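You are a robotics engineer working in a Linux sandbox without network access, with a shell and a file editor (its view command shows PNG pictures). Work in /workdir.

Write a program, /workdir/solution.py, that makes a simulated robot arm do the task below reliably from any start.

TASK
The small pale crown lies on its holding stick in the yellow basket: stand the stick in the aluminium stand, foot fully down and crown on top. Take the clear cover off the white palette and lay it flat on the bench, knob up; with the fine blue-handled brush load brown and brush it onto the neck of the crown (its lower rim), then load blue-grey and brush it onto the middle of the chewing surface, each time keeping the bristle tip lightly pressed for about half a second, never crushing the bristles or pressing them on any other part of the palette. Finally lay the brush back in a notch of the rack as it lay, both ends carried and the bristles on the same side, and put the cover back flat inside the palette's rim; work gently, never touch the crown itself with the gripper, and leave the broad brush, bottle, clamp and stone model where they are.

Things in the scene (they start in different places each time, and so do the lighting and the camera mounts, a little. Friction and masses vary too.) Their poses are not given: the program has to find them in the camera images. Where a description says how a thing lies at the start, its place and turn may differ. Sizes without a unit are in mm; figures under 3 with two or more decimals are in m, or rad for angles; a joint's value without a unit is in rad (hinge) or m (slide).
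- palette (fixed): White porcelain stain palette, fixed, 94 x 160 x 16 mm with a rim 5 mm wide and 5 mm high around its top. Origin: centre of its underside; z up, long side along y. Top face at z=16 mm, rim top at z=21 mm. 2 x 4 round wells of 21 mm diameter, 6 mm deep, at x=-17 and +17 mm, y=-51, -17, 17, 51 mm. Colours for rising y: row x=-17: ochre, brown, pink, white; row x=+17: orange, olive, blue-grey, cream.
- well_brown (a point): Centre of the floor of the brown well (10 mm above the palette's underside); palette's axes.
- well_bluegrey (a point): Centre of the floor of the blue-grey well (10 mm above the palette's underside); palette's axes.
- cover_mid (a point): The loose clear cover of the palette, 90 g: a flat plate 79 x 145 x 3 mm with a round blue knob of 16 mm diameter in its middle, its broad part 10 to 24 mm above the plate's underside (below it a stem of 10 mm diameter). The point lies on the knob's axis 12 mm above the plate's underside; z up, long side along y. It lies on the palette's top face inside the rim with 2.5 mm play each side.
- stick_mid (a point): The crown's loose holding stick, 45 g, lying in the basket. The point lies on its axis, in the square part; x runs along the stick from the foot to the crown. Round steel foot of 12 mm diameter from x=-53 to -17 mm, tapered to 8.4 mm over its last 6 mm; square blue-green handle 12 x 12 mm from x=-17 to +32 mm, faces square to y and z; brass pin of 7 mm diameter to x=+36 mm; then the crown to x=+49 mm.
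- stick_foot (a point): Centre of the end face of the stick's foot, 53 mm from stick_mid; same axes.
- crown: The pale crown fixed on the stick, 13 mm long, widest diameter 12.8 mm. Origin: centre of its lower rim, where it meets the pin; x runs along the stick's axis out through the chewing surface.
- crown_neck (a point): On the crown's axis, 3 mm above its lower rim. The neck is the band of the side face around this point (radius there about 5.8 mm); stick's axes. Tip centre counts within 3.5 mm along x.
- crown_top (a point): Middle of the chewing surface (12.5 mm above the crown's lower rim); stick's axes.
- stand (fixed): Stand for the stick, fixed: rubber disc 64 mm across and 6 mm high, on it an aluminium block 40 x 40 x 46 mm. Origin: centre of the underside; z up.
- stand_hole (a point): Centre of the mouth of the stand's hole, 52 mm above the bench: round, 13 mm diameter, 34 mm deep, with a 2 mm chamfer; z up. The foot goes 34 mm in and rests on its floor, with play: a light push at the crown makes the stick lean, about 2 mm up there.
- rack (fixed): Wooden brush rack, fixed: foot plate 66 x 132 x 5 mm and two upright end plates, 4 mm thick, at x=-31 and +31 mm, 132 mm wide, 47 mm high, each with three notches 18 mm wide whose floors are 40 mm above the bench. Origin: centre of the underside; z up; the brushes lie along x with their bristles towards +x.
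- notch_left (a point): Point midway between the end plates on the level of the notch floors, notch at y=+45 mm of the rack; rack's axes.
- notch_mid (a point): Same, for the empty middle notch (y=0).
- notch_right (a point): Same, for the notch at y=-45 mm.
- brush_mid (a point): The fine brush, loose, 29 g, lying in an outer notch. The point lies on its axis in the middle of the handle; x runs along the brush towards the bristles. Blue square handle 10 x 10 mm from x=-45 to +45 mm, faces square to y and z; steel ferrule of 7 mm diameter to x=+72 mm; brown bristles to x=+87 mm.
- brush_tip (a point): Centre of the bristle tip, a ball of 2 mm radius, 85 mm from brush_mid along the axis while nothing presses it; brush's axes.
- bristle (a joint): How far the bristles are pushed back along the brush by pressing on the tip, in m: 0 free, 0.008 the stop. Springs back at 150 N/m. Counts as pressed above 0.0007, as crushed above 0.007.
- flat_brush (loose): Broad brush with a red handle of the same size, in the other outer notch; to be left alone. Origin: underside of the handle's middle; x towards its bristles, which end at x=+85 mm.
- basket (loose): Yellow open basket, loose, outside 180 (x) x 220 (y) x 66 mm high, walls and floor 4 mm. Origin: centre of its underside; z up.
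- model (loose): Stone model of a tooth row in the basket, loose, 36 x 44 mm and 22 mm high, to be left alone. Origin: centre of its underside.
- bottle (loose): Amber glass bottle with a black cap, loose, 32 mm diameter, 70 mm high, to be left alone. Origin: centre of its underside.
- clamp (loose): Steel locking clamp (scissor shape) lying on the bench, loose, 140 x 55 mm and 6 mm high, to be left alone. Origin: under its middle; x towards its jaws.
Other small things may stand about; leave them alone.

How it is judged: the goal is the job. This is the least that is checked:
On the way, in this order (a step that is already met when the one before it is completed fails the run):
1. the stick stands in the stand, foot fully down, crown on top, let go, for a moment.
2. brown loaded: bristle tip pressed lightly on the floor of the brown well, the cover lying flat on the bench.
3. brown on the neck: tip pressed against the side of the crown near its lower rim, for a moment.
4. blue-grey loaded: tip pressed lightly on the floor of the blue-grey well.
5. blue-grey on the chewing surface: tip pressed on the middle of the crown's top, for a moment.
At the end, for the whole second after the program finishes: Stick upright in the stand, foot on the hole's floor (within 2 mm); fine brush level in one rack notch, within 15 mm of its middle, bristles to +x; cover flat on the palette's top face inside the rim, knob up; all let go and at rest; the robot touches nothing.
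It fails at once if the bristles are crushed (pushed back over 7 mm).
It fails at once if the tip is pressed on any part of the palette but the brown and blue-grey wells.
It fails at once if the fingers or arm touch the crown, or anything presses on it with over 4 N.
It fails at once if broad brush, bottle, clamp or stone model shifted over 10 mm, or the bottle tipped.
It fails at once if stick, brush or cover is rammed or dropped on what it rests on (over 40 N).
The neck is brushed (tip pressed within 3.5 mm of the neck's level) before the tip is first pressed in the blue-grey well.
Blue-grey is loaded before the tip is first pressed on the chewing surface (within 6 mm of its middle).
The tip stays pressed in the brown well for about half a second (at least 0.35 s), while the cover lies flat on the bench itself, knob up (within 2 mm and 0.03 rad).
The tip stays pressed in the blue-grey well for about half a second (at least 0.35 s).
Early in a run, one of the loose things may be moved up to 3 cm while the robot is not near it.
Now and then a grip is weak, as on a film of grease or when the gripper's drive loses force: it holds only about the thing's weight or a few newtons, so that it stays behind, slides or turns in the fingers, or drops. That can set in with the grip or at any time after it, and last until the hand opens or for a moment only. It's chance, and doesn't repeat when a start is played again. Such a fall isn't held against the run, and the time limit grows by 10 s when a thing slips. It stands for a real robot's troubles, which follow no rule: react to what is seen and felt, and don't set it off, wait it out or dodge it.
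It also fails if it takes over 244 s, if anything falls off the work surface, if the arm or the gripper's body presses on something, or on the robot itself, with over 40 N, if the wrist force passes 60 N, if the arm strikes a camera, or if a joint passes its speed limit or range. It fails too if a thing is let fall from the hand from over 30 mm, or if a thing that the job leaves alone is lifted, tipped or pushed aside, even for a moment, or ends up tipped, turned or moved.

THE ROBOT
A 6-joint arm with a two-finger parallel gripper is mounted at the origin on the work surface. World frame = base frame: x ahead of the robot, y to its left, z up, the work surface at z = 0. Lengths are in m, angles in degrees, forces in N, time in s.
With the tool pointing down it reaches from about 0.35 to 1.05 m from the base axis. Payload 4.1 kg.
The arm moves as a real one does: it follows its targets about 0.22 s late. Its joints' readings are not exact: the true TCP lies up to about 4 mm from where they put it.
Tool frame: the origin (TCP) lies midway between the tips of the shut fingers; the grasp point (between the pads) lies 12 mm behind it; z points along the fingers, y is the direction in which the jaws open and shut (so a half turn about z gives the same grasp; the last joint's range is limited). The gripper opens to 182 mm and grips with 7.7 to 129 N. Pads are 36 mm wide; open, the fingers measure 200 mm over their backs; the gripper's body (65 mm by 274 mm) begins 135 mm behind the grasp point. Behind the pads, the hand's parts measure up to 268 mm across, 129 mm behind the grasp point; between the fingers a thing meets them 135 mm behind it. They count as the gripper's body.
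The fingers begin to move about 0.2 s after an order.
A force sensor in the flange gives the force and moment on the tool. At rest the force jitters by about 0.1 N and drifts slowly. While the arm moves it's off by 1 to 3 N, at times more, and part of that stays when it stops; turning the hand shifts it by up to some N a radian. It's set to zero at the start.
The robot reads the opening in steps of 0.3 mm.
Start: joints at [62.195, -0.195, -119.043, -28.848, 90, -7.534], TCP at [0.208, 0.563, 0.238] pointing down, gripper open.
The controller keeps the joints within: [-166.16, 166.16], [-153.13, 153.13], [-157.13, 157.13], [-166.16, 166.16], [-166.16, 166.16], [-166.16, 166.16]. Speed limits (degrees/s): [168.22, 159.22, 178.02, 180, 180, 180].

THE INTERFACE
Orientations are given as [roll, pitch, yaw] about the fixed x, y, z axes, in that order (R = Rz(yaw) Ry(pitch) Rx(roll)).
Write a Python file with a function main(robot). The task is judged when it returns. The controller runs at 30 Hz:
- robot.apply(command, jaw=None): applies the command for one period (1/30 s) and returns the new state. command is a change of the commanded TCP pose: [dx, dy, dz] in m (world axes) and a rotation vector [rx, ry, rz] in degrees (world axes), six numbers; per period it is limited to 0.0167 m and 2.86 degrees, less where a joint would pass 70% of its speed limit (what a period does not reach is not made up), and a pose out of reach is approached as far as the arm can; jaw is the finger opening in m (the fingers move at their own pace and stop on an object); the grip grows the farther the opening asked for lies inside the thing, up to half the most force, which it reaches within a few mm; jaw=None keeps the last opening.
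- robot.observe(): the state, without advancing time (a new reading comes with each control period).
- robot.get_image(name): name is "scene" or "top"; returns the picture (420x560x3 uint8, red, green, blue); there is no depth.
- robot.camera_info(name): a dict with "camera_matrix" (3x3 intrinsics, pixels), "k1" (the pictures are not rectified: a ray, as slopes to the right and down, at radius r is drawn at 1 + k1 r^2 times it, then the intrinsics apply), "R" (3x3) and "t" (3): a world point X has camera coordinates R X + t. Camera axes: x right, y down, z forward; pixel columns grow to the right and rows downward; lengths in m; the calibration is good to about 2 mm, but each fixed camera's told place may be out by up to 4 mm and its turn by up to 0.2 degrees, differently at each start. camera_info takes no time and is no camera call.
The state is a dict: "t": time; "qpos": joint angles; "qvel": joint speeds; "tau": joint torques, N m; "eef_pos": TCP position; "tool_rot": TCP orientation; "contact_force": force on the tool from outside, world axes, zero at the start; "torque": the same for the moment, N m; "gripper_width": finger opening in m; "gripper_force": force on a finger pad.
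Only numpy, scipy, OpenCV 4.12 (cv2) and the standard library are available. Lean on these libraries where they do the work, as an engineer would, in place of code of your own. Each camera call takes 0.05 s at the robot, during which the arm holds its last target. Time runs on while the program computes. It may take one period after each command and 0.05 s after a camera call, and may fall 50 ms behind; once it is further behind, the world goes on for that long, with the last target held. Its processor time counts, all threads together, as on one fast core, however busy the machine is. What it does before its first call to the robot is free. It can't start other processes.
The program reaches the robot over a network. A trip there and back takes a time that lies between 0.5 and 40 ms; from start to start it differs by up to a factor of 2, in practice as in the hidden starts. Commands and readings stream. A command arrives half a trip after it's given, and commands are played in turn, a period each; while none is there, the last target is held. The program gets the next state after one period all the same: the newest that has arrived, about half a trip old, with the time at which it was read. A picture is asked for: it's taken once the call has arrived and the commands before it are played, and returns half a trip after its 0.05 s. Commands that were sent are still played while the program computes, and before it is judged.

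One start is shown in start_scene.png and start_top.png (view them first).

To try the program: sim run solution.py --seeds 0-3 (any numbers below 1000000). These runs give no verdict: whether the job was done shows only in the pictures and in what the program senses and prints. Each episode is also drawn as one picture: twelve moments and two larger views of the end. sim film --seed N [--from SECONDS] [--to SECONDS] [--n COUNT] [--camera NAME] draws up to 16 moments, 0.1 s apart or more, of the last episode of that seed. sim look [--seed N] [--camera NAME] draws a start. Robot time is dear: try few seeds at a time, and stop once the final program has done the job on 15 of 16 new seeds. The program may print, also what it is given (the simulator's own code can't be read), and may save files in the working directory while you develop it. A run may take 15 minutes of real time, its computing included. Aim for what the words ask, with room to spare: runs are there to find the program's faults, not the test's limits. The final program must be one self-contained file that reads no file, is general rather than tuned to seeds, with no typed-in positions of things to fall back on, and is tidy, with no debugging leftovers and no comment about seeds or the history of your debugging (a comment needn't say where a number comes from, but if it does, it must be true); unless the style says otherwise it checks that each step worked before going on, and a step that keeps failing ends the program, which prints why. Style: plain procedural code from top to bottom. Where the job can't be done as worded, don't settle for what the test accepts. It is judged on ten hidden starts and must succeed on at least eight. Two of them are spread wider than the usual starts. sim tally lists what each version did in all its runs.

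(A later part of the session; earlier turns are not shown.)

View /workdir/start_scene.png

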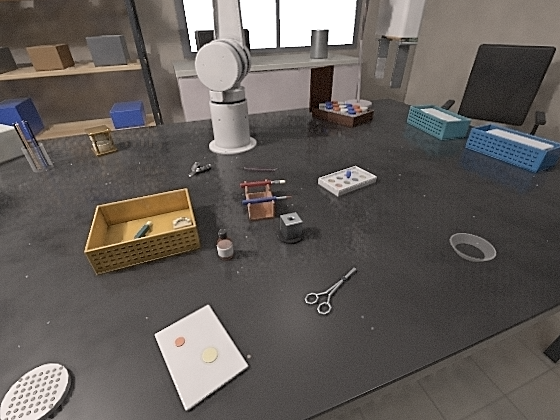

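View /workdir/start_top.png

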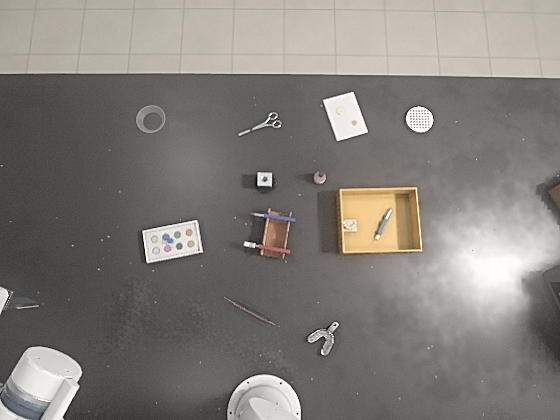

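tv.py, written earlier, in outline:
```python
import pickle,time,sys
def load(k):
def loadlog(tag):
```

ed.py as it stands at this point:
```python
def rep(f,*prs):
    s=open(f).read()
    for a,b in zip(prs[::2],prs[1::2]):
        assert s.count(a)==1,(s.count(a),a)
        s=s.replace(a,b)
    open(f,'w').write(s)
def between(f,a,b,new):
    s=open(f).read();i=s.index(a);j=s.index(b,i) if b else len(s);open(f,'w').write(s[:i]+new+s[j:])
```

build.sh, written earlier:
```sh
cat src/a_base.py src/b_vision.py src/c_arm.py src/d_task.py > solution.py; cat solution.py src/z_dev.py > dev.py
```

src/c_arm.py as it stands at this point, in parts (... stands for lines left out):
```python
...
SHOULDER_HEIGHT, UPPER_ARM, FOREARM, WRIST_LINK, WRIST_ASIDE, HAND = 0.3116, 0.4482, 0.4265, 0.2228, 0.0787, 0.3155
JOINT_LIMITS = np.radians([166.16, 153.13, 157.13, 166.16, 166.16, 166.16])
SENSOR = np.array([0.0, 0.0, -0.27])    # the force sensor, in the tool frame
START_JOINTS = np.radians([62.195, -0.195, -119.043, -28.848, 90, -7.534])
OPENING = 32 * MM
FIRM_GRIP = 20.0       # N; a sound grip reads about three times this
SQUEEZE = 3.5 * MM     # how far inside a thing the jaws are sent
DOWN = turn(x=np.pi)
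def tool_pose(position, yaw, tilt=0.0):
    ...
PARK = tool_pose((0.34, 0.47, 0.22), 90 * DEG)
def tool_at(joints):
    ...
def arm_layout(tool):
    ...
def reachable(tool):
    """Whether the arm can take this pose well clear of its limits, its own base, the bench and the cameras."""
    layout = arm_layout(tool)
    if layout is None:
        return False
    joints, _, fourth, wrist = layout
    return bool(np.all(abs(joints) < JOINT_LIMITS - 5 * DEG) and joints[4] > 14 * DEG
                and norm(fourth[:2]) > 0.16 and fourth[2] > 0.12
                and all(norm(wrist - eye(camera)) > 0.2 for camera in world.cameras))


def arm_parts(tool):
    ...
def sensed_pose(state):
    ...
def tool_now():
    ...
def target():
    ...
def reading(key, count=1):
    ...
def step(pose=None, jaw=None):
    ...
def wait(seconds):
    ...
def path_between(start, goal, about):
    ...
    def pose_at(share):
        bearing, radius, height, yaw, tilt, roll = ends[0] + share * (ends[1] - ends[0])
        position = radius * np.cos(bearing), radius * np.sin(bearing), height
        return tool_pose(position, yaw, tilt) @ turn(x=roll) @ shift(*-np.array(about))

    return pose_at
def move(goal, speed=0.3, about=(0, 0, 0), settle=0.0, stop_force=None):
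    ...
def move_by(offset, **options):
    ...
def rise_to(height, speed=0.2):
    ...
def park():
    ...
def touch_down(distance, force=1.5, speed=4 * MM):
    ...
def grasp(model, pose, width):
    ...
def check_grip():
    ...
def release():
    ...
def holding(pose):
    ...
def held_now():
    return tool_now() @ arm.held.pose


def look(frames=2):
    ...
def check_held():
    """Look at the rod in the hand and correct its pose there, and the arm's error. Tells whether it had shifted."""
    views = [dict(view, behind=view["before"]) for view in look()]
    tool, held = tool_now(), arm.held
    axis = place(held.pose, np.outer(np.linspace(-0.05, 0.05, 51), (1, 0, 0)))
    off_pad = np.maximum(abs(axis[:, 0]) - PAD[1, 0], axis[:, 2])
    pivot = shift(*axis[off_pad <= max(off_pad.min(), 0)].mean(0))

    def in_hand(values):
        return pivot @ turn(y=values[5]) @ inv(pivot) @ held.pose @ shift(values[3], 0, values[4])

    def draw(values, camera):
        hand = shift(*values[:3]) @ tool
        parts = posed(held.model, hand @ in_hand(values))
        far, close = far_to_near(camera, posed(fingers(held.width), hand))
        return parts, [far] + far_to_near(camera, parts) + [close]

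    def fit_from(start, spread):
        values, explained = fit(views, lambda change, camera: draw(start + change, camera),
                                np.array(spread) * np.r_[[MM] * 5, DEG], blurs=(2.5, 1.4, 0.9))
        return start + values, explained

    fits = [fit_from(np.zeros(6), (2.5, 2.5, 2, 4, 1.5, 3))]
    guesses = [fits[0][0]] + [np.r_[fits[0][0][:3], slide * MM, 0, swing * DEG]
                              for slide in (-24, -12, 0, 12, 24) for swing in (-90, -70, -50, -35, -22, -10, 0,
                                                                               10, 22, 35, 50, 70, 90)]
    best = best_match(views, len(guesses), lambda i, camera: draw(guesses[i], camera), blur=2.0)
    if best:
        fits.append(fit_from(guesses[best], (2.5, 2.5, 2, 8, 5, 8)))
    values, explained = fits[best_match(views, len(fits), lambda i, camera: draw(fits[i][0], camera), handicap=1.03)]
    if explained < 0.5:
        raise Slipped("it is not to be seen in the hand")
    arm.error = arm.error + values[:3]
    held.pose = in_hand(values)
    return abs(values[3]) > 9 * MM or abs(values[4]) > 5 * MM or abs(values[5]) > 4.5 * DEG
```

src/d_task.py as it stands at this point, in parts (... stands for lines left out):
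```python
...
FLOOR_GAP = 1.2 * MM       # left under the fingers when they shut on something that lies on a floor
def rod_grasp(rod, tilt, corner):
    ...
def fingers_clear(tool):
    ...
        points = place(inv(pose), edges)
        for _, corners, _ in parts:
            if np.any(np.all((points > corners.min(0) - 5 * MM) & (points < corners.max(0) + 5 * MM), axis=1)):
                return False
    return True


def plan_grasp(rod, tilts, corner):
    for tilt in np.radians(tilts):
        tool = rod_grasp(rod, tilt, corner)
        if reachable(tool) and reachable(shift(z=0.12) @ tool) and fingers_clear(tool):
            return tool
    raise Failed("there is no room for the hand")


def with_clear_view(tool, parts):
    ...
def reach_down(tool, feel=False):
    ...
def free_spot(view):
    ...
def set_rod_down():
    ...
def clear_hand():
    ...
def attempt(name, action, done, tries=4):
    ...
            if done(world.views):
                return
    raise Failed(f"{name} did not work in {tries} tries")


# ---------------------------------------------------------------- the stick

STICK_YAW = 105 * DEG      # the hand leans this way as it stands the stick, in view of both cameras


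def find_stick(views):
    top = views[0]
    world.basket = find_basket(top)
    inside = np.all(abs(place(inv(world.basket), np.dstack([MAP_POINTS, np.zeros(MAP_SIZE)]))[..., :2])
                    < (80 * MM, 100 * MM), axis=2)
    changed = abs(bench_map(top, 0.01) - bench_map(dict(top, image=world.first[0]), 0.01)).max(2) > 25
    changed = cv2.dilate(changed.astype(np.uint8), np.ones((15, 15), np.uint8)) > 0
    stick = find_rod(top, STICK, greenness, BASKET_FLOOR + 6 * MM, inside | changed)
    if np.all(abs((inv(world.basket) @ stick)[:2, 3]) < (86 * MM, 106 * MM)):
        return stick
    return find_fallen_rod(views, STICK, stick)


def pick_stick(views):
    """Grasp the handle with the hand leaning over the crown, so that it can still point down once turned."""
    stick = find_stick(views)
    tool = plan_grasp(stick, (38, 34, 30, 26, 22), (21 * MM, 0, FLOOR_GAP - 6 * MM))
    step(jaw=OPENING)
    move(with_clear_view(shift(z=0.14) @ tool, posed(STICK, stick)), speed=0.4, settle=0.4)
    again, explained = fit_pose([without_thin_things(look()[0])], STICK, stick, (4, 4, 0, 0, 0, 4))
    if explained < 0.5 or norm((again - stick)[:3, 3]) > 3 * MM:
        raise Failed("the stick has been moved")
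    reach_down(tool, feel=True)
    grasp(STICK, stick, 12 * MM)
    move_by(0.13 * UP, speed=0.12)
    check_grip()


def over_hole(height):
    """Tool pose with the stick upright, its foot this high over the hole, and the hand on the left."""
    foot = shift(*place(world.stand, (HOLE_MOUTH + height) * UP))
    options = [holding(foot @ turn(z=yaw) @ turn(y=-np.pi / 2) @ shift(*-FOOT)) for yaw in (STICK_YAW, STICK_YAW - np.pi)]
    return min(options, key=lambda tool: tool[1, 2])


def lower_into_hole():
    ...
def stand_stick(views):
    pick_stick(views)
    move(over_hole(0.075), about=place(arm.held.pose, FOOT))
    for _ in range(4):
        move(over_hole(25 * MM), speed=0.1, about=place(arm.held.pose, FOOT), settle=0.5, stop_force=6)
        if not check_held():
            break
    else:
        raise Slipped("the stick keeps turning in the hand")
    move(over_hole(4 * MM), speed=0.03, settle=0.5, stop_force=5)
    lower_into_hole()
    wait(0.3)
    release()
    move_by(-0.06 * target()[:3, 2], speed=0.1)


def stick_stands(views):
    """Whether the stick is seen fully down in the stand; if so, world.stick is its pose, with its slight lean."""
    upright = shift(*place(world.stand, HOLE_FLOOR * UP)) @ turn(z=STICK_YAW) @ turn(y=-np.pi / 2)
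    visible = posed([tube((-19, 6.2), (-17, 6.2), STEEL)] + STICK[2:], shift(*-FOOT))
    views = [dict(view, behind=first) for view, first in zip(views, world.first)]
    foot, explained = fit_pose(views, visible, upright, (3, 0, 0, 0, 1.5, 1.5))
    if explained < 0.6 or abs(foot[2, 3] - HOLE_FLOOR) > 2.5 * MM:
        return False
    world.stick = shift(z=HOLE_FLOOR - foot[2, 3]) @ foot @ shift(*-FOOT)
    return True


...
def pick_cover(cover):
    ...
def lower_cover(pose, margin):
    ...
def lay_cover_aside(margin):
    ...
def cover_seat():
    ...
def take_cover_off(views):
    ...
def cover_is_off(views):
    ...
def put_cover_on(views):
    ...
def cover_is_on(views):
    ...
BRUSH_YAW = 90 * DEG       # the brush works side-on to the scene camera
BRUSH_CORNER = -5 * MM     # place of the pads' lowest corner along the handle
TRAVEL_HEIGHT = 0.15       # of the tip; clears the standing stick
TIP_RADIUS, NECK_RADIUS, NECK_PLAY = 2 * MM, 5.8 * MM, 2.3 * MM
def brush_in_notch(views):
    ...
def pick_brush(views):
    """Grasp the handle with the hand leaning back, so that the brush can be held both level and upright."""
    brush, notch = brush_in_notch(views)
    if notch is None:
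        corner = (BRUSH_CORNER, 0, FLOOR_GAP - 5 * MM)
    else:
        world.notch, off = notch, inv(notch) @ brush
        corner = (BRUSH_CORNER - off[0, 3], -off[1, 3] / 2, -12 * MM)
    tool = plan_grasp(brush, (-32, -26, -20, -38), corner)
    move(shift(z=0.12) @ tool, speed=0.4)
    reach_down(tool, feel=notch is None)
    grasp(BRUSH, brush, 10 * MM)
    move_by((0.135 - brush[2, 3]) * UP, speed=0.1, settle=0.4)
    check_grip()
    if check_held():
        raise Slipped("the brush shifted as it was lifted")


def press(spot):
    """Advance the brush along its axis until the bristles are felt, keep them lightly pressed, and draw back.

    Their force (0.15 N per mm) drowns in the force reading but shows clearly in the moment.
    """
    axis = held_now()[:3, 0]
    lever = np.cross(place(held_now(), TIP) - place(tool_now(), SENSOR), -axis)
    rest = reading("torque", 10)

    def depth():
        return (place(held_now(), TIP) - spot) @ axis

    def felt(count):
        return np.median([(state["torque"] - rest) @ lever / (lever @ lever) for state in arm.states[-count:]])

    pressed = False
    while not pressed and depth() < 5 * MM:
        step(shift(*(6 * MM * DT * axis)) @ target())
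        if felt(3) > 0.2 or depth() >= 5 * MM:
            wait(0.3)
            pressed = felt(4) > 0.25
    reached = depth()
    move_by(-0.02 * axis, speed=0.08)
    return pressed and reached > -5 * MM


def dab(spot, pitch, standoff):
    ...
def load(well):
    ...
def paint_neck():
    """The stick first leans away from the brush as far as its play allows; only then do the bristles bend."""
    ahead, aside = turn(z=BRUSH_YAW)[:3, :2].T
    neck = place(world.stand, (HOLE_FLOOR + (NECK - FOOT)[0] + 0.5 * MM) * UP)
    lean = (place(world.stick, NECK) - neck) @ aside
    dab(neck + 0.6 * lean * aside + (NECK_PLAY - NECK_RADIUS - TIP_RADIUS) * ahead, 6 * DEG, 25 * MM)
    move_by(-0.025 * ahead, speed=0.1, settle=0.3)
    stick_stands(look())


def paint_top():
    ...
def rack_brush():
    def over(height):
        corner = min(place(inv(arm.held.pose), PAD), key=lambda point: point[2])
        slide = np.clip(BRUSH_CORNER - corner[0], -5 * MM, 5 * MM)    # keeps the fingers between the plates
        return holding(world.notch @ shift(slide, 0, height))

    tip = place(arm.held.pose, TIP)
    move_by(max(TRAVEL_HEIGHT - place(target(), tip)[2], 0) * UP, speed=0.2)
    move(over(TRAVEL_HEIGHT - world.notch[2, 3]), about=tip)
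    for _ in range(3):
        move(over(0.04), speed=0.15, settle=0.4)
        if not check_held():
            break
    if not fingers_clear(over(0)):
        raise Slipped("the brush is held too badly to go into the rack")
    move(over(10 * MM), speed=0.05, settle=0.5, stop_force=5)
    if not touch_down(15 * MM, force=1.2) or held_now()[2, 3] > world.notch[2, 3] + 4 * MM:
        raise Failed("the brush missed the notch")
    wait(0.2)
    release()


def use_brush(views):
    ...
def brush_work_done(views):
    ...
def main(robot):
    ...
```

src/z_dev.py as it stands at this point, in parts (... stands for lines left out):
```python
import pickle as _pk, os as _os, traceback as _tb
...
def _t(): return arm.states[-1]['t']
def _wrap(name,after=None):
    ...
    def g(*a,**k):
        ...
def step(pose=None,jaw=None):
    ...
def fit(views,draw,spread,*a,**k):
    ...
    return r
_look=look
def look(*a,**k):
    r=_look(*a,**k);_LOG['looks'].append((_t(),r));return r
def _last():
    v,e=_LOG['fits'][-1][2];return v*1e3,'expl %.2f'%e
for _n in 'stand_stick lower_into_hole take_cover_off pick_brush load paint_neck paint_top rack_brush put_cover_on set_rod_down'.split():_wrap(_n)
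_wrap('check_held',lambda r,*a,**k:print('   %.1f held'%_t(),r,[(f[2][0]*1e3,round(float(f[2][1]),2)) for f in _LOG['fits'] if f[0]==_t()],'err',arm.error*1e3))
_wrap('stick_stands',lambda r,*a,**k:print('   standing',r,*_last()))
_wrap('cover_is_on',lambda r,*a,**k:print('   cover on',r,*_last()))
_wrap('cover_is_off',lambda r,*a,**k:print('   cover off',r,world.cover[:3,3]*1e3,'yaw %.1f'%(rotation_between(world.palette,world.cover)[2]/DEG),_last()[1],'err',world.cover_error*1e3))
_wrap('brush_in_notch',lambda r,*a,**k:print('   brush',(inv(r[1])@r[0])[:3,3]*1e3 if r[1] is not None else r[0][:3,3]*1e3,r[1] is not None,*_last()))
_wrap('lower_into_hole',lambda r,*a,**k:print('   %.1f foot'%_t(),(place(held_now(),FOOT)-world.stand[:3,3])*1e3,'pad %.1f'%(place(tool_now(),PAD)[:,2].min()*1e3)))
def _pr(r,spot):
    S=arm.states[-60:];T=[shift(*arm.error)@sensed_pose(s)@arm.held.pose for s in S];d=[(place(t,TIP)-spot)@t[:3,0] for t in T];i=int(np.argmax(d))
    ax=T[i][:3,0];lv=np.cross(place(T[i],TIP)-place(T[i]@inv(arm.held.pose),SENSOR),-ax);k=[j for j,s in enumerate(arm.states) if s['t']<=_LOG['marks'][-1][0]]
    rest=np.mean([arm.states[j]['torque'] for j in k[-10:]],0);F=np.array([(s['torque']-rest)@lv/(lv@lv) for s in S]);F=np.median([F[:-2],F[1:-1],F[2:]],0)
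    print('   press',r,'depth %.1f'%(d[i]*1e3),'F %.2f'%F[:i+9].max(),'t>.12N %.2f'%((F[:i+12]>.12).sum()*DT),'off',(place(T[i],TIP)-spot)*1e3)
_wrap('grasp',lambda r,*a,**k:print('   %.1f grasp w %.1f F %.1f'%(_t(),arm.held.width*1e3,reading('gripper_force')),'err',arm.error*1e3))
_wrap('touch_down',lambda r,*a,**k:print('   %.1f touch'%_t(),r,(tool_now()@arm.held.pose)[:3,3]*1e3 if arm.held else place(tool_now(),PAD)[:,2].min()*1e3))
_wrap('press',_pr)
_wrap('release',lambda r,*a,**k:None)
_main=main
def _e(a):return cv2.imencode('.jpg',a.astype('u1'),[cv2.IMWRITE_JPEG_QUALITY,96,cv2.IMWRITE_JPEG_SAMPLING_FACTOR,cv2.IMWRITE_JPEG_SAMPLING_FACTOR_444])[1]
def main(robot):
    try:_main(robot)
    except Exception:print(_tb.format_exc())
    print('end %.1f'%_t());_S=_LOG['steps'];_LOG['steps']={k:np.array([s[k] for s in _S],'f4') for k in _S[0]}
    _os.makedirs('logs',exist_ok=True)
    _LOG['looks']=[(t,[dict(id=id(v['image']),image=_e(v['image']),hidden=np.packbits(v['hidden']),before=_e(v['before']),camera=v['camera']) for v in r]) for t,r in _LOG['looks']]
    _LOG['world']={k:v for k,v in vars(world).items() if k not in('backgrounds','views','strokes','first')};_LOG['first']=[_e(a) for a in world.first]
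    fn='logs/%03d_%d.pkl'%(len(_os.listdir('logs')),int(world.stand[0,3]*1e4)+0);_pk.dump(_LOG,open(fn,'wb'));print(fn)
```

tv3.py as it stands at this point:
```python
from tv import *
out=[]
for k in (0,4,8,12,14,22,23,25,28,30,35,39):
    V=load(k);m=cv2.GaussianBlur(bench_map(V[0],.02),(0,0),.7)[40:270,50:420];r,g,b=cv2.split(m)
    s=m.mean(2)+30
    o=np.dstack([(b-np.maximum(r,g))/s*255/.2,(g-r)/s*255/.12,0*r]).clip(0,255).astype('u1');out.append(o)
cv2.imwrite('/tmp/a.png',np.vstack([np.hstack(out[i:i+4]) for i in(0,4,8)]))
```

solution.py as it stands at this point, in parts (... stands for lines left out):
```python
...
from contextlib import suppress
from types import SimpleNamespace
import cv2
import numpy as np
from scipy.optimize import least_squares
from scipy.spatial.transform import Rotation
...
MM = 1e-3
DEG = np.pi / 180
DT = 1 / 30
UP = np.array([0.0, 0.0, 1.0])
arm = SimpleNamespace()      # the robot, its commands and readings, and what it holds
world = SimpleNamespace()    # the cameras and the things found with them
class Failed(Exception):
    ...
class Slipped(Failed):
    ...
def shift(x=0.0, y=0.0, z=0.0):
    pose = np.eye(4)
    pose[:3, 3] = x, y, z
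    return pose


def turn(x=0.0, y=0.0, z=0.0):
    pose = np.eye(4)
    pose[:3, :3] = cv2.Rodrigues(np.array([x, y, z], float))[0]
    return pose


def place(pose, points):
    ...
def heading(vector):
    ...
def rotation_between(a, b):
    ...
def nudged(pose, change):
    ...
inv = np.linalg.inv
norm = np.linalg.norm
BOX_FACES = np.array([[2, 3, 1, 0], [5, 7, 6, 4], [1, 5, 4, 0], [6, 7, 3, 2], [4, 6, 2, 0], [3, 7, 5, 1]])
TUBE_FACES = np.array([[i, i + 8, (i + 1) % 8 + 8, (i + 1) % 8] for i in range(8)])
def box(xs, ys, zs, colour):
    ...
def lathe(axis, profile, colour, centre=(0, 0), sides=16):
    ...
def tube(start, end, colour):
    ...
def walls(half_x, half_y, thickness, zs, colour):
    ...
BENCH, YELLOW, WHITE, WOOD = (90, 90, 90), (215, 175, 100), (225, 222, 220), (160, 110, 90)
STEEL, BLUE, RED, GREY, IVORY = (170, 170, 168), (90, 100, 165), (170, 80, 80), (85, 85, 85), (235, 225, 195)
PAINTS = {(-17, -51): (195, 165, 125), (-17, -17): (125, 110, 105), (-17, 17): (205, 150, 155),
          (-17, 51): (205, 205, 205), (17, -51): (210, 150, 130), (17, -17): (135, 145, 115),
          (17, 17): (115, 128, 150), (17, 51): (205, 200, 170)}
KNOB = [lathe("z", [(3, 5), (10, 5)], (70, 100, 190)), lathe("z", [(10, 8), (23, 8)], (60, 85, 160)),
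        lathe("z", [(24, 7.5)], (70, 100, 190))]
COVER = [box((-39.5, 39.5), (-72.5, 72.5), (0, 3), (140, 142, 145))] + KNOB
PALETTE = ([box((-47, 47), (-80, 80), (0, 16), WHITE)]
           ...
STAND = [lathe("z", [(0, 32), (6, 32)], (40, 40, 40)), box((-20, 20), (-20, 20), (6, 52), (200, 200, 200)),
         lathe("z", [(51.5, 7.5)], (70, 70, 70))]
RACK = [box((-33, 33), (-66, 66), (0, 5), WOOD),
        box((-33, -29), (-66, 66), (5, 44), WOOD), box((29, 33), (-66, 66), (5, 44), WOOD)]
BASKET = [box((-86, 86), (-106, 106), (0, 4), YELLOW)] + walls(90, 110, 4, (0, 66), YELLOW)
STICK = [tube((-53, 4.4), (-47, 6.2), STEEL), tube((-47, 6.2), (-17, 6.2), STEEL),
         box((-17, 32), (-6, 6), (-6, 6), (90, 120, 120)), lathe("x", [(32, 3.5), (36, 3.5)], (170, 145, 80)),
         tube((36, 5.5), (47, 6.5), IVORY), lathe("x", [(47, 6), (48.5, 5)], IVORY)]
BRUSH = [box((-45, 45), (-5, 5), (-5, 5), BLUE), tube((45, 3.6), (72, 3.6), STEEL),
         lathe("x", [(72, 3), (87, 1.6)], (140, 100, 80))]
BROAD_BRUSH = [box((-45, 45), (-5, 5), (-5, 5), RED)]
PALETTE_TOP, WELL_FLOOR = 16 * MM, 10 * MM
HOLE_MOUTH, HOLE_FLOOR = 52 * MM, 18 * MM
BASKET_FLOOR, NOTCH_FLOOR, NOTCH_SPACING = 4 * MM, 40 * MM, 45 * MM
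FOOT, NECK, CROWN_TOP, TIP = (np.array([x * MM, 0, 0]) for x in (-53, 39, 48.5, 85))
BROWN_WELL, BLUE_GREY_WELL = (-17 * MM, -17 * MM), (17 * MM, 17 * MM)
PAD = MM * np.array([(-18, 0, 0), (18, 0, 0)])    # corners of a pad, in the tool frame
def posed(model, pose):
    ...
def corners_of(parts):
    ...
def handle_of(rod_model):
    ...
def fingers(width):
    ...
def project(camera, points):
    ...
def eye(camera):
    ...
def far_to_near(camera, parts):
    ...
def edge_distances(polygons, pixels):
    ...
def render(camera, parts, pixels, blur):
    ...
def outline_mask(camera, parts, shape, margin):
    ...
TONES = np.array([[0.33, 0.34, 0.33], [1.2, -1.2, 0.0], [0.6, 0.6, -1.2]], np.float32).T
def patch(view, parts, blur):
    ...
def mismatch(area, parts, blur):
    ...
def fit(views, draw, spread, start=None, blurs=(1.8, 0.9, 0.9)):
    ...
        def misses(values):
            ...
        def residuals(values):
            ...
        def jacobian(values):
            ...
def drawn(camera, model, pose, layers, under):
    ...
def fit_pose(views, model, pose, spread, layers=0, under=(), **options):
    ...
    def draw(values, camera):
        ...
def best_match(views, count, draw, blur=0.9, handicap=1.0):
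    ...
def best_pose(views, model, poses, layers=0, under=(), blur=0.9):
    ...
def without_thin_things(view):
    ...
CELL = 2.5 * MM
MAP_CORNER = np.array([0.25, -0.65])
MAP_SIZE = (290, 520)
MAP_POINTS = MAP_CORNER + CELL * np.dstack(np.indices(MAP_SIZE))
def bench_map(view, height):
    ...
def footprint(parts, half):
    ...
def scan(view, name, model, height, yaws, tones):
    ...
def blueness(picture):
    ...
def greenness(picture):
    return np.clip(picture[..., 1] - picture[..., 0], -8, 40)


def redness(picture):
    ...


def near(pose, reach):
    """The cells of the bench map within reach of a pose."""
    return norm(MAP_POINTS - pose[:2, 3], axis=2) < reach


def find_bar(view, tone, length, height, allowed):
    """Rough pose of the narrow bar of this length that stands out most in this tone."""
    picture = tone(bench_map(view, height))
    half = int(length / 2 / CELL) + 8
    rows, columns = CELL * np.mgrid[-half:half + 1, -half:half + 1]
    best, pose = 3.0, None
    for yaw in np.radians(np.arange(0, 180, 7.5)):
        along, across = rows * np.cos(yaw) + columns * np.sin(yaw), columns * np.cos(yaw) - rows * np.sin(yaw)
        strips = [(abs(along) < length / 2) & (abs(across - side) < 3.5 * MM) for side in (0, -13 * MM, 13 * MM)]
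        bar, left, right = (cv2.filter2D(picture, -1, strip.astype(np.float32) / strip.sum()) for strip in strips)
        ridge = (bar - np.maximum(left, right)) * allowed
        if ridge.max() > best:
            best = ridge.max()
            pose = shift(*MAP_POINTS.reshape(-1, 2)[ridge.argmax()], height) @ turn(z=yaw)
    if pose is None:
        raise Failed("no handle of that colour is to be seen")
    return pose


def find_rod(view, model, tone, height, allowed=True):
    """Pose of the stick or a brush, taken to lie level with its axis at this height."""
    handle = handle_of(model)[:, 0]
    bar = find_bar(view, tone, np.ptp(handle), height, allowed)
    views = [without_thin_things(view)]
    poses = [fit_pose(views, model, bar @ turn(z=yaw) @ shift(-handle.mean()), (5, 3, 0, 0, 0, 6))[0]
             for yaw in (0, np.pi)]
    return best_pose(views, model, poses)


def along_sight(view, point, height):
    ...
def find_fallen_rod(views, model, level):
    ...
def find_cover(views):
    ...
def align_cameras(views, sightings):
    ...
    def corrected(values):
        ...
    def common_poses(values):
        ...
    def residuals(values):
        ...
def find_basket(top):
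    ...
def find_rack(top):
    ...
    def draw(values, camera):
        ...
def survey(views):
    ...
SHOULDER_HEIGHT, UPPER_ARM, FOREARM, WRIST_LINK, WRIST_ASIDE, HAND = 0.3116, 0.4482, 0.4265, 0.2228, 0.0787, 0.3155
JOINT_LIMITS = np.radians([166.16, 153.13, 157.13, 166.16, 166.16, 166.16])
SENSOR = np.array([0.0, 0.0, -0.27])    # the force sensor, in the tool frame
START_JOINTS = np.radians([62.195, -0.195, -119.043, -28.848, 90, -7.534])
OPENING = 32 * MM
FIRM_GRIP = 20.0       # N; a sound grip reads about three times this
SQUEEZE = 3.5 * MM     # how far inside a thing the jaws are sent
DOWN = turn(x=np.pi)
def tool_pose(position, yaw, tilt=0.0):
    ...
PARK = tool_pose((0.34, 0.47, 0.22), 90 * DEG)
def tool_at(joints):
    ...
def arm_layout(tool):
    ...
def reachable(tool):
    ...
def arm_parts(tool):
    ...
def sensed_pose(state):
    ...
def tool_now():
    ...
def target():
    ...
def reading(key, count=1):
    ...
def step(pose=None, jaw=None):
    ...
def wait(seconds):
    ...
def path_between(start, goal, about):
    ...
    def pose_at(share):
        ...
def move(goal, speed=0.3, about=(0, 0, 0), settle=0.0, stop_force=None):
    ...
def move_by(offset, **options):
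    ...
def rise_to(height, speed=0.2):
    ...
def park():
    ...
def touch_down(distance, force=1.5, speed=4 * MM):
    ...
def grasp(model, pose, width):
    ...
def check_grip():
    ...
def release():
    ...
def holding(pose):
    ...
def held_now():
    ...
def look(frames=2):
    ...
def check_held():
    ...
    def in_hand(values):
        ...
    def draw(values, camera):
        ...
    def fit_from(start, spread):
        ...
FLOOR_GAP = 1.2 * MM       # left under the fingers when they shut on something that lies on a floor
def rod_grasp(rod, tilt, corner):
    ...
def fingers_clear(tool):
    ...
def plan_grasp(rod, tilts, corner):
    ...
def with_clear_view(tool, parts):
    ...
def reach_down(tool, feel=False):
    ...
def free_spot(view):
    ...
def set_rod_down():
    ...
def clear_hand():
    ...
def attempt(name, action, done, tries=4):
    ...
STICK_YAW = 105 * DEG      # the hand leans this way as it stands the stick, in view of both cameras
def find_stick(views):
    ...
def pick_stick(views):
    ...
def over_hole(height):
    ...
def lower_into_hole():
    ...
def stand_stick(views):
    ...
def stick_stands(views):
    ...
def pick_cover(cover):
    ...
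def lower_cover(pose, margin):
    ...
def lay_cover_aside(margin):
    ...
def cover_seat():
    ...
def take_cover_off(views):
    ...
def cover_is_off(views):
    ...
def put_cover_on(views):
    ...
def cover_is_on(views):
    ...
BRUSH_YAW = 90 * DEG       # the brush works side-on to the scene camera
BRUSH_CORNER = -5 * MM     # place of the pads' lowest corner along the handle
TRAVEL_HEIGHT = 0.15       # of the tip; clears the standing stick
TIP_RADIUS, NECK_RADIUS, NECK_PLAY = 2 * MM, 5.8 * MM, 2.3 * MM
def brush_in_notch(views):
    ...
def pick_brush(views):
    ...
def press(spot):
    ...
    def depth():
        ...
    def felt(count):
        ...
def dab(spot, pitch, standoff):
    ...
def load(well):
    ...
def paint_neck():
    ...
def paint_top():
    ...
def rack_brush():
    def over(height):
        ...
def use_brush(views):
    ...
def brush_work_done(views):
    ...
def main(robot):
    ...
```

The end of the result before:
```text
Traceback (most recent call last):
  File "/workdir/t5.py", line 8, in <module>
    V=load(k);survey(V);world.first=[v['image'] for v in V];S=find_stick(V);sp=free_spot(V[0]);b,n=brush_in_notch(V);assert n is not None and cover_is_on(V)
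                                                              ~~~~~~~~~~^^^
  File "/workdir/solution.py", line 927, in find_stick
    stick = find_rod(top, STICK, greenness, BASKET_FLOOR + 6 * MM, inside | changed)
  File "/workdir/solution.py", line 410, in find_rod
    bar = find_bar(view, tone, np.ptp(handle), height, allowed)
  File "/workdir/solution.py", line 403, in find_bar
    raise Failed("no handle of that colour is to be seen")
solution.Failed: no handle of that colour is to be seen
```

```bash
cd /workdir; wc -l src/* solution.py; sed -i 's/picture\[..., 0\], -8, 40)/picture[..., 0], -25, 40)/' src/b_vision.py; sh build.sh; cat > t6.py <<'E'
from solution import *
from tv import load
import solution as S
src=open('solution.py').read();exec(src[src.index('def find_bar'):src.index('def find_rod')].replace('    return pose','    print(tone.__name__,round(float(best)),end=" ");return pose'),vars(S))
for k in range(40):
    V=load(k);world.first=[v['image'] for v in V];s=find_stick(V);find_rack(V[0]);print(k,((inv(world.basket)@s)[:2,3]*1e3).round(),round(heading(-s[:,0])/DEG))
E
export OMP_NUM_THREADS=1 OPENBLAS_NUM_THREADS=1; python3 t6.py > /tmp/o1 & python3 t5.py; wait; cat /tmp/o1
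```

```text
   154 src/a_base.py
   379 src/b_vision.py
   264 src/c_arm.py
   442 src/d_task.py
    59 src/z_dev.py
  1239 solution.py
  2537 total
palette [  0.437   0.2   -17.072] [ 0.565  0.326 15.355]
stand [ 0.601 -0.092 -6.367] [ 0.714  0.086 78.782]
rack [  0.461  -0.097 -11.217] [ 0.554  0.047 11.887]
basket [  0.431  -0.371 -16.781] [ 0.552 -0.221 20.78 ]
stick [  0.422  -0.392 -69.274] [ 0.546 -0.238 54.605]
spot [  0.36    0.162 -17.072] [ 0.693  0.35  15.355]
1 Counter({'tilt38': 161, 'tilt34': 37, 'tilt30': 36, 'tilt26': 32, 'tilt22': 17, ('stick', 'plan', 'there is no room for the hand'): 17}) 0.194056245320854 0.389024038718312
1.5 Counter({'tilt38': 179, 'tilt34': 34, 'tilt30': 27, ('stick', 'plan', 'there is no room for the hand'): 26, 'tilt26': 22, 'tilt22': 12, ('brush', 'plan', 'there is no room for the hand'): 11}) 0.1766190196060854 0.3542243164108102
greenness 30 blueness 27 redness 40 0 [-4. 16.] -48
greenness 29 blueness 27 redness 29 1 [-18.  25.] 2
greenness 31 blueness 25 redness 35 2 [ 8. 30.] 17
greenness 31 blueness 24 redness 33 3 [-12.  24.] 6
greenness 32 blueness 20 redness 34 4 [ 8. 24.] 48
greenness 32 blueness 27 redness 39 5 [-12. -14.] 17
greenness 23 blueness 21 redness 31 6 [ 4. 22.] -18
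greenness 31 blueness 24 redness 32 7 [-4. 19.] -69
greenness 34 blueness 27 redness 36 8 [ 5. 27.] -46
greenness 32 blueness 27 redness 39 9 [-10. -24.] 8
greenness 28 blueness 16 redness 30 10 [ 10. -28.] 55
greenness 34 blueness 25 redness 41 11 [12. 26.] -59
greenness 33 blueness 29 redness 37 12 [ -5. -22.] 44
greenness 27 blueness 24 redness 30 13 [ -7. -27.] 31
greenness 31 blueness 22 redness 31 14 [ 6. 12.] 39
greenness 24 blueness 23 redness 28 15 [ 18. -37.] -50
greenness 30 blueness 25 redness 33 16 [  6. -43.] 32
greenness 27 blueness 27 redness 36 17 [-10.  24.] 5
greenness 35 blueness 17 redness 29 18 [-0. 28.] -20
greenness 27 blueness 19 redness 29 19 [-7. 29.] -42
greenness 19 blueness 27 redness 35 20 [20. 40.] -33
greenness 29 blueness 14 redness 25 21 [ 4. 11.] 20
greenness 31 blueness 23 redness 32 22 [  4. -22.] -33
greenness 28 blueness 24 redness 33 23 [ 19. -18.] 17
greenness 29 blueness 21 redness 32 24 [-0.  9.] -31
greenness 24 blueness 23 redness 30 25 [-6. 34.] 11
greenness 29 blueness 20 redness 33 26 [ -9. -26.] -44
greenness 31 blueness 19 redness 28 27 [-11. -25.] 49
greenness 32 blueness 22 redness 31 28 [ 22. -19.] -31
greenness 32 blueness 25 redness 36 29 [ -2. -23.] 29
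greenness 27 blueness 23 redness 30 30 [-3. 38.] -17
greenness 32 blueness 27 redness 39 31 [  3. -15.] -17
greenness 32 blueness 24 redness 33 32 [ 3. 23.] -57
greenness 30 blueness 29 redness 38 33 [-6. 10.] -40
greenness 23 blueness 22 redness 26 34 [ 5. 25.] 5
greenness 25 blueness 23 redness 34 35 [14. 19.] 29
greenness 27 blueness 22 redness 30 36 [-10. -26.] -24
greenness 33 blueness 27 redness 39 37 [ -9. -23.] -9
greenness 30 blueness 23 redness 29 38 [-3. 22.] -48
greenness 27 blueness 20 redness 29 39 [-7. 28.] -37
```

```bash
cd /workdir; python3 - <<'E'
from ed import *
f='src/d_task.py'
rep(f,'''            return tool
    raise Failed("there is no room for the hand")
''','''            return tool
    return None
''','''def plan_grasp(rod, tilts, corner):
''','''def plan_grasp(rod, tilts, corner):
    """The grasp with the first of these tilts for which there is room, or None."""
''','''    tool = plan_grasp(brush, (-32, -26, -20, -38), corner)
''','''    tool = plan_grasp(brush, (-32, -38, -26, -44, -20, -50), corner)
    if tool is None:
        raise Failed("there is no room to grasp the brush")
''','''    grasp(BRUSH, brush, 10 * MM)
    move_by((0.135 - brush[2, 3]) * UP, speed=0.1, settle=0.4)
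''','''    grasp(BRUSH, brush, 10 * MM)
    move_by(0.09 * UP, speed=0.1, settle=0.4)
''','depth() < 5 * MM','depth() < 6 * MM','depth() >= 5 * MM','depth() >= 6 * MM','[0] + 0.5 * MM)','[0] + 1 * MM)',
'world.notch[2, 3] + 4 * MM','world.notch[2, 3] + 5 * MM','abs(foot[2, 3] - HOLE_FLOOR) > 2.5 * MM','abs(foot[2, 3] - HOLE_FLOOR - 1 * MM) > 3.5 * MM',
'''    pick_stick(views)
    move(over_hole(0.075)''','''    stick = find_stick(views)
    tool = plan_grasp(stick, STICK_TILTS, STICK_CORNER)
    if tool is None:
        return make_room(stick)
    pick_stick(stick, tool)
    move_by(0.12 * UP, speed=0.12)
    move(over_hole(0.075)''',
'''in view of both cameras
''','''in view of both cameras
STICK_TILTS = (38, 34, 30, 26)    # the hand leans over the crown, so that it still points down once turned
STICK_CORNER = (21 * MM, 0, FLOOR_GAP - 6 * MM)    # keeps the pads off both the crown and the stand
STICK_WEIGHT, STICK_BALANCE = 0.44, np.array([-20 * MM, 0, 0])
''')
between(f,'def pick_stick','def over_hole','''def pick_stick(stick, tool):
    """Grasp the stick and raise it a little; if its weight is not felt, its foot has stayed behind."""
    step(jaw=OPENING)
    move(with_clear_view(shift(z=0.14) @ tool, posed(STICK, stick)), speed=0.4, settle=0.4)
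    again, explained = fit_pose([without_thin_things(look()[0])], STICK, stick, (4, 4, 0, 0, 0, 4))
    if explained < 0.5 or norm((again - stick)[:3, 3]) > 3 * MM:
        raise Failed("the stick has been moved")
    reach_down(tool, feel=True)
    empty = reading("torque", 8)
    grasp(STICK, stick, 12 * MM)
    move_by(12 * MM * UP, speed=0.03, settle=0.7)
    moment = np.cross(place(held_now(), STICK_BALANCE) - place(tool_now(), SENSOR), -STICK_WEIGHT * UP)
    carried = (reading("torque", 10) - empty) @ moment / (moment @ moment)
    if carried < 0.45 or reading("gripper_force", 5) < FIRM_GRIP:
        put_back(12 * MM)
        raise Slipped("the stick is not held firmly")


def put_back(height):
    move_by(-(height - 3 * MM) * UP, speed=0.03, settle=0.5)
    touch_down(7 * MM)
    release()


def make_room(stick):
    """Carry the stick a little towards its foot, away from a wall that leaves the hand no room to lean."""
    tool = plan_grasp(stick, (20, 14, 8), STICK_CORNER)
    moves = [back for back in MM * np.arange(15, 60, 10)
             if plan_grasp(stick @ shift(-back), STICK_TILTS[:2], STICK_CORNER) is not None]
    if tool is None or not moves:
        raise Failed("there is no room to grasp the stick")
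    pick_stick(stick, tool)
    move_by(-moves[0] * stick[:3, 0], speed=0.05)
    put_back(12 * MM)


''')
f='src/c_arm.py'
rep(f,'JOINT_LIMITS - 5 * DEG','JOINT_LIMITS - 2 * DEG','''        hand = shift(*values[:3]) @ tool
        parts = posed(held.model, hand @ in_hand(values))
        far, close = far_to_near(camera, posed(fingers(held.width), hand))
''','''        hand = shift(*values[:3]) @ tool
        parts = posed(held.model, hand @ in_hand(values))
        far, close = far_to_near(camera, posed(fingers(held.width), hand @ shift(y=values[6])))
''','np.r_[[MM] * 5, DEG]','np.r_[[MM] * 5, DEG, MM]','fit_from(np.zeros(6), (2.5, 2.5, 2, 4, 1.5, 3))','fit_from(np.zeros(7), (2.5, 2.5, 2, 4, 1.5, 3, 1.5))','(2.5, 2.5, 2, 8, 5, 8)','(2.5, 2.5, 2, 8, 5, 8, 1.5)')
between(f,'    guesses = ','    best = best_match','''    swings = np.radians([-90, -70, -50, -35, -22, -10, 0, 10, 22, 35, 50, 70, 90])
    guesses = [fits[0][0]] + [np.r_[fits[0][0][:3], slide, 0, swing, 0]
                              for slide in MM * np.arange(-24, 25, 12) for swing in swings if slide or swing]
''')
rep(f,'''    """Look at the rod in the hand and correct its pose there, and the arm's error. Tells whether it had shifted."""
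''','''    """Look at the rod in the hand and correct its pose there, and the arm's error. Tells whether it had shifted.

    Fitted are the arm's error (3 values), the rod's slide (2) and swing between the pads, and the fingers' misfit.
    """
''')
rep('src/z_dev.py',"_wrap('press',_pr)","""_wrap('press',_pr)
_wait=wait
def wait(s):
    _wait(s)
    if s==.3 and _LOG['marks'][-1][1]=='press' and place(held_now(),TIP)[2]>.05 and norm(place(held_now(),TIP)-place(world.stick,NECK))<.02:
        _LOG.setdefault('snaps',[]).append([(c,_e(arm.robot.get_image(n)),place(held_now(),TIP)) for c,n in zip(world.cameras,('top','scene'))])
_ch=check_held
def check_held():
    _LOG.setdefault('held',[]).append((len(_LOG['looks']),tool_now(),arm.held.pose.copy(),arm.held.width,arm.held.model is STICK));return _ch()
_ps=pick_stick
def pick_stick(*a):
    try:_ps(*a)
    finally:
        if arm.held:
            m=np.cross(place(held_now(),STICK_BALANCE)-place(tool_now(),SENSOR),-STICK_WEIGHT*UP);t=[t for t,n in _LOG['marks'] if n=='grasp'][-1]
            print('   carried %.2f'%((reading('torque',10)-np.mean([s['torque'] for s in arm.states if s['t']<=t][-8:],0))@m/(m@m)),'tilt %.0f'%np.degrees(np.arccos(-a[1][2,2])))""","'stand_stick lower","'make_room stand_stick lower")
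E
cat > snaps.py <<'E'
import sys
from tv import *
rows=[]
for tag in sys.argv[1:]:
    G=loadlog(tag);r=[];W=G['world']
    for sn in (G.get('snaps') or [])[:1]+(G.get('snaps') or [])[-1:]:
        for c,im,tip in sn:
            m=project(c,place(W['stand'],(0,0,.113)));S=9 if c['camera_matrix'][0,0]>350 else 6.5
            A=np.array([[S,0,110-S*m[0]],[0,S,110-S*m[1]]]);a=255*(cv2.imdecode(im,1)/255.)**.8
            r.append(cv2.warpAffine(a,A,(220,220),flags=cv2.INTER_CUBIC).clip(0,255).astype('u1')[:,:,::-1])
    r+=[np.zeros((220,220,3),'u1')]*(4-len(r));r=np.hstack(r).copy();cv2.putText(r,tag,(2,12),0,.45,(0,255,255));rows.append(r)
rows+=[rows[0]*0]*(len(rows)%2);cv2.imwrite('/tmp/a.png',np.vstack([np.hstack(rows[i:i+2]) for i in range(0,len(rows),2)]))
E
sh build.sh; sim run dev.py --seeds 4-7; ls logs; python3 snaps.py 004 005 006 007
```

View /tmp/a.png

```text
seed 4: ran (102.8 s, 7.53 s of it while the program computed)
  peaks (forces smoothed over 0.04 s; joint_speed as a share of its limit): {'wrist_N': 22.56, 'joint_speed': 0.35}
  printed:
    0.0 stand_stick
       15.2 touch True 4.378012670565047
    22.7   !! grasp bad grip: 31.3 mm, 1 N
    22.7   !! stand_stick bad grip: 31.3 mm, 1 N
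    standing the stick: bad grip: 31.3 mm, 1 N
       standing False [ -0.3 -31.5  22.3] expl -128.12
    28.3 stand_stick
       39.5 touch True 3.824343572436908
    47.0   !! grasp bad grip: 18.5 mm, 0 N
    47.0   !! stand_stick bad grip: 18.5 mm, 0 N
    standing the stick: bad grip: 18.5 mm, 0 N
       standing False [ -0.3 -32.1  22.8] expl -135.84
    52.6 stand_stick
       63.9 touch True 3.7055328403743006
    71.4   !! grasp bad grip: 15.9 mm, 0 N
    71.4   !! stand_stick bad grip: 15.9 mm, 0 N
    standing the stick: bad grip: 15.9 mm, 0 N
       standing False [ -0.4 -31.3  22.6] expl -131.11
    77.0 stand_stick
       88.0 touch True 3.958017180310953
    95.5   !! grasp bad grip: 15.3 mm, 11 N
    95.5   !! stand_stick bad grip: 15.3 mm, 11 N
    standing the stick: bad grip: 15.3 mm, 11 N
       standing False [ -0.4 -32.   22.7] expl -142.78
    Stopped: standing the stick did not work in 4 tries
    end 101.1
    logs/005_6617.pkl
seed 5: ran (140.69 s, 9.86 s of it while the program computed)
  peaks (forces smoothed over 0.04 s; joint_speed as a share of its limit): {'wrist_N': 15.96, 'joint_speed': 0.39}
  printed:
    0.0 stand_stick
       15.1 touch True 5.343408979256839
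       18.3 grasp w 11.8 F 23.8 err [ 0.   0.  -1.3]
       carried 6.76 tilt 34
       25.2 held False [(array([  2.2,   1.5,   2. ,  -1.1,  -0.2, -25.8,   0.4]), 0.95)] err [2.2 1.5 0.6]
    27.4 lower_into_hole
       33.7 foot [ 0.1 -0.1 19. ] pad 64.5
       standing True [1.  2.8 7.2] expl 0.88
    38.8 take_cover_off
       cover on True [-1.1 -1.2  1.6] expl 0.89
       46.8 grasp w 14.7 F 64.5 err [2.2 1.5 0.6]
       53.5 touch True [662.6 250.    0.2]
       cover off True [664.  249.6   0. ] yaw -0.2 expl 0.85 err [3.4 1.  0.4]
    58.1 pick_brush
       brush [-2.6 -0.9  0. ] True [  0.1   0.3   1.  -12.5   1.6] expl 0.81
       67.5 grasp w 9.6 F 64.5 err [3.4 1.  0.4]
       69.4 held False [(array([ -0.8,  -3.5,   1.3,   2.8,   1.8, -13.7,   0.5]), 0.85)] err [ 2.6 -2.5  1.7]
    69.4 load
       73.9 held False [(array([-0.4,  2.2, -0.7,  1.5, -1.1, 11.8,  2.1]), 0.91)] err [ 2.2 -0.3  1. ]
       press True depth 2.4 F 0.45 t>.12N 0.67 off [-0.1 -0.2 -2.4]
    78.9 paint_neck
       83.1 held False [(array([ -0.5,  -2.5,   0.9,  -0.6,  -0.6, -26. ,   0.8]), 0.85)] err [ 1.8 -2.8  1.9]
       press True depth 1.9 F 0.29 t>.12N 1.40 off [-0.3  1.8 -0.6]
       standing True [ 1.2 31.   5.8] expl 0.87
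    88.9 load
       93.4 held False [(array([ 0.3,  3.7, -0.2,  0.7,  0.1, 24.8,  1.9]), 0.93)] err [2.  0.8 1.6]
       press True depth 2.5 F 0.42 t>.12N 1.07 off [-0.2 -0.2 -2.5]
    98.8 paint_top
       101.7 held False [(array([ 0. ,  0.2, -0.6, -0.7, -0.1,  5.2,  0.3]), 0.92)] err [2.1 1.1 1.1]
       press True depth 3.0 F 0.57 t>.12N 0.80 off [-0.   0.3 -3. ]
    106.7 rack_brush
       110.1 held False [(array([-0.4, -3.5, -0.1, -2.1,  0.9,  1.4,  1.5]), 0.87)] err [ 1.7 -2.4  1. ]
       114.5 touch True [461.   -5.7  46.5]
       brush [ 1.5 -1.1  0. ] True [ 0.1  0.2  1.  -9.2  1.3] expl 0.81
    118.9 put_cover_on
       cover off True [664.  249.6   0. ] yaw -0.2 expl 0.85 err [3.4 1.  0.4]
       127.9 grasp w 14.7 F 64.5 err [3.4 1.  0.4]
       134.4 touch True [527.4 228.   15.7]
       cover on True [ 0.2 -0.8  1.7] expl 0.89
       standing True [ 1.3 32.6 14.7] expl 0.89
    Done.
    end 138.7
    logs/006_6256.pkl
seed 6: ran (115.54 s, 10.22 s of it while the program computed)
  peaks (forces smoothed over 0.04 s; joint_speed as a share of its limit): {'wrist_N': 13.95, 'joint_speed': 0.4}
  printed:
    0.0 stand_stick
       14.9 touch True 6.350444419758256
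       18.2 grasp w 11.2 F 64.2 err [ 0.   0.  -2.4]
       carried 1.19 tilt 38
       28.4 held False [(array([  3.2,   0.5,   2.8,   1.8,   0.6, -21.3,  -0.2]), 0.95)] err [3.2 0.5 0.4]
    30.8 lower_into_hole
    44.8   !! lower_into_hole the stick does not go into the hole
    44.8   !! lower_into_hole the stick does not go into the hole
    44.8   !! stand_stick the stick does not go into the hole
    standing the stick: the stick does not go into the hole
    44.8 set_rod_down
       46.0 held False [(array([-0.8,  0.6,  2.2, -0.2, -0.8, -4.8,  0.1]), 0.96)] err [2.5 1.1 2.6]
       55.3 touch True [387.6 255.   24.9]
       standing False [-0.1 -3.7 15.1] expl -134.22
    59.0 stand_stick
       68.4 touch True 3.543729742612143
       71.7 grasp w 11.2 F 64.5 err [ 2.5  1.1 -1. ]
       carried 1.21 tilt 38
       78.0 held False [(array([-0.3, -0. ,  1.5, -3.1,  0.5, -4. ,  0.2]), 0.91)] err [2.2 1.1 0.5]
    80.1 lower_into_hole
    94.1   !! lower_into_hole the stick does not go into the hole
    94.1   !! lower_into_hole the stick does not go into the hole
    94.1   !! stand_stick the stick does not go into the hole
    standing the stick: the stick does not go into the hole
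    94.1 set_rod_down
       95.3 held False [(array([-0.1, -0.5,  1.5, -0.1, -0.1, -9. ,  0.6]), 0.94)] err [2.1 0.6 2. ]
       103.2 touch True [647.6 252.6   9. ]
       standing False [-0.2 -4.  14.3] expl -143.94
    107.4 stand_stick
    107.4 make_room
    107.4   !! make_room there is no room to grasp the stick
    107.4   !! stand_stick there is no room to grasp the stick
    standing the stick: there is no room to grasp the stick
       standing False [-0.2 -4.3 15.1] expl -130.09
    110.6 stand_stick
    110.6 make_room
    110.6   !! make_room there is no room to grasp the stick
    110.6   !! stand_stick there is no room to grasp the stick
    standing the stick: there is no room to grasp the stick
       standing False [-0.1 -4.4 14.9] expl -131.15
    Stopped: standing the stick did not work in 4 tries
    end 113.8
    logs/004_6395.pkl
seed 7: ran (159.22 s, 10.62 s of it while the program computed)
  peaks (forces smoothed over 0.04 s; joint_speed as a share of its limit): {'wrist_N': 16.71, 'joint_speed': 0.4}
  printed:
    0.0 stand_stick
       14.7 touch True 5.566748176524297
       18.0 grasp w 11.2 F 64.9 err [ 0.   0.  -1.6]
       carried 6.12 tilt 38
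       26.6 held False [(array([  2. ,   0.1,   0.9,   4.3,  -0.4, -23.4,  -0.2]), 0.94)] err [ 2.   0.1 -0.6]
    29.1 lower_into_hole
       35.4 foot [ 0.4 -1.1 18.9] pad 60.3
       standing True [1.3 3.6 7.5] expl 0.93
    41.0 take_cover_off
       cover on True [-1.9  1.1  0.1] expl 0.83
       48.8 grasp w 14.7 F 64.5 err [ 2.   0.1 -0.6]
       55.6 touch True [642.6 272.6   0.2]
       cover off True [643.4 273.8   0. ] yaw -0.2 expl 0.86 err [ 2.6  1.3 -0.8]
    60.1 pick_brush
       brush [ 6.3 -0.1  0. ] True [-0.2  0.2  1.1 -1.6  1. ] expl 0.86
    69.6   !! grasp bad grip: 9.9 mm, 3 N
    69.6   !! pick_brush bad grip: 9.9 mm, 3 N
    painting: bad grip: 9.9 mm, 3 N
    73.9 pick_brush
       brush [5.9 0.5 0. ] True [ 0.1  0.2  1.1 -3.8  0.7] expl 0.86
       83.0 grasp w 9.6 F 64.5 err [ 2.6  1.3 -0.8]
       84.8 held False [(array([-0.1, -3.9,  1.9,  4. ,  0.2,  2.3,  0.2]), 0.87)] err [ 2.5 -2.7  1.1]
    84.8 load
       89.5 held False [(array([ 0.3,  3.5, -2. ,  0.3, -1.1,  5.4, -0.5]), 0.89)] err [ 2.8  0.8 -0.9]
       press True depth 3.5 F 0.66 t>.12N 0.77 off [ 0.   0.5 -3.4]
    94.7 paint_neck
       99.2 held False [(array([-0.8, -5.1,  1.3,  2.5, -0. , -2.7,  0.6]), 0.87)] err [ 2.  -4.3  0.4]
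       press True depth 3.5 F 0.66 t>.12N 1.87 off [ 0.2  3.5 -0.2]
       standing True [ 1.4 36.1 -7.9] expl 0.93
    106.0 load
       110.9 held False [(array([ 1.1,  3.9, -2.2, -4. ,  0.8,  5.7, -0.4]), 0.91)] err [ 3.1 -0.4 -1.7]
       press True depth 2.5 F 0.40 t>.12N 1.03 off [ 0.2  0.  -2.5]
    116.5 paint_top
       120.2 held False [(array([ -1.1,  -0. ,   2.3,   2.5,  -0.7, -11.3,   0.5]), 0.78)] err [ 2.  -0.4  0.5]
       press True depth 3.2 F 0.42 t>.12N 0.77 off [-0.1  0.2 -3.2]
    125.3 rack_brush
       128.6 held False [(array([ 0. , -4. , -0.3,  0.7,  0.8,  7.7,  0.7]), 0.86)] err [ 2.  -4.5  0.2]
       133.0 touch True [467.6 -36.9  45.9]
       brush [ 4.3 -0.4  0. ] True [ 0.2  0.2  1.1 -3.7  1.2] expl 0.86
    137.6 put_cover_on
       cover off True [643.4 273.8   0. ] yaw -0.2 expl 0.86 err [ 2.6  1.3 -0.8]
       146.6 grasp w 14.7 F 64.5 err [ 2.6  1.3 -0.8]
       153.1 touch True [511.8 291.7  15.8]
       cover on True [-0.5  0.1  0.4] expl 0.84
       standing True [ 1.2 32.8 -5.9] expl 0.93
    Done.
    end 157.2
    logs/007_6961.pkl
seed 4 drawn, picture: /workdir/pics/film_51_4.png
seed 5 drawn, picture: /workdir/pics/film_51_5.png
seed 6 drawn, picture: /workdir/pics/film_51_6.png
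seed 7 drawn, picture: /workdir/pics/film_51_7.png
4 run
000_6222.pkl
001_6222.pkl
002_7143.pkl
003_7095.pkl
004_6395.pkl
005_6617.pkl
006_6256.pkl
007_6961.pkl
```

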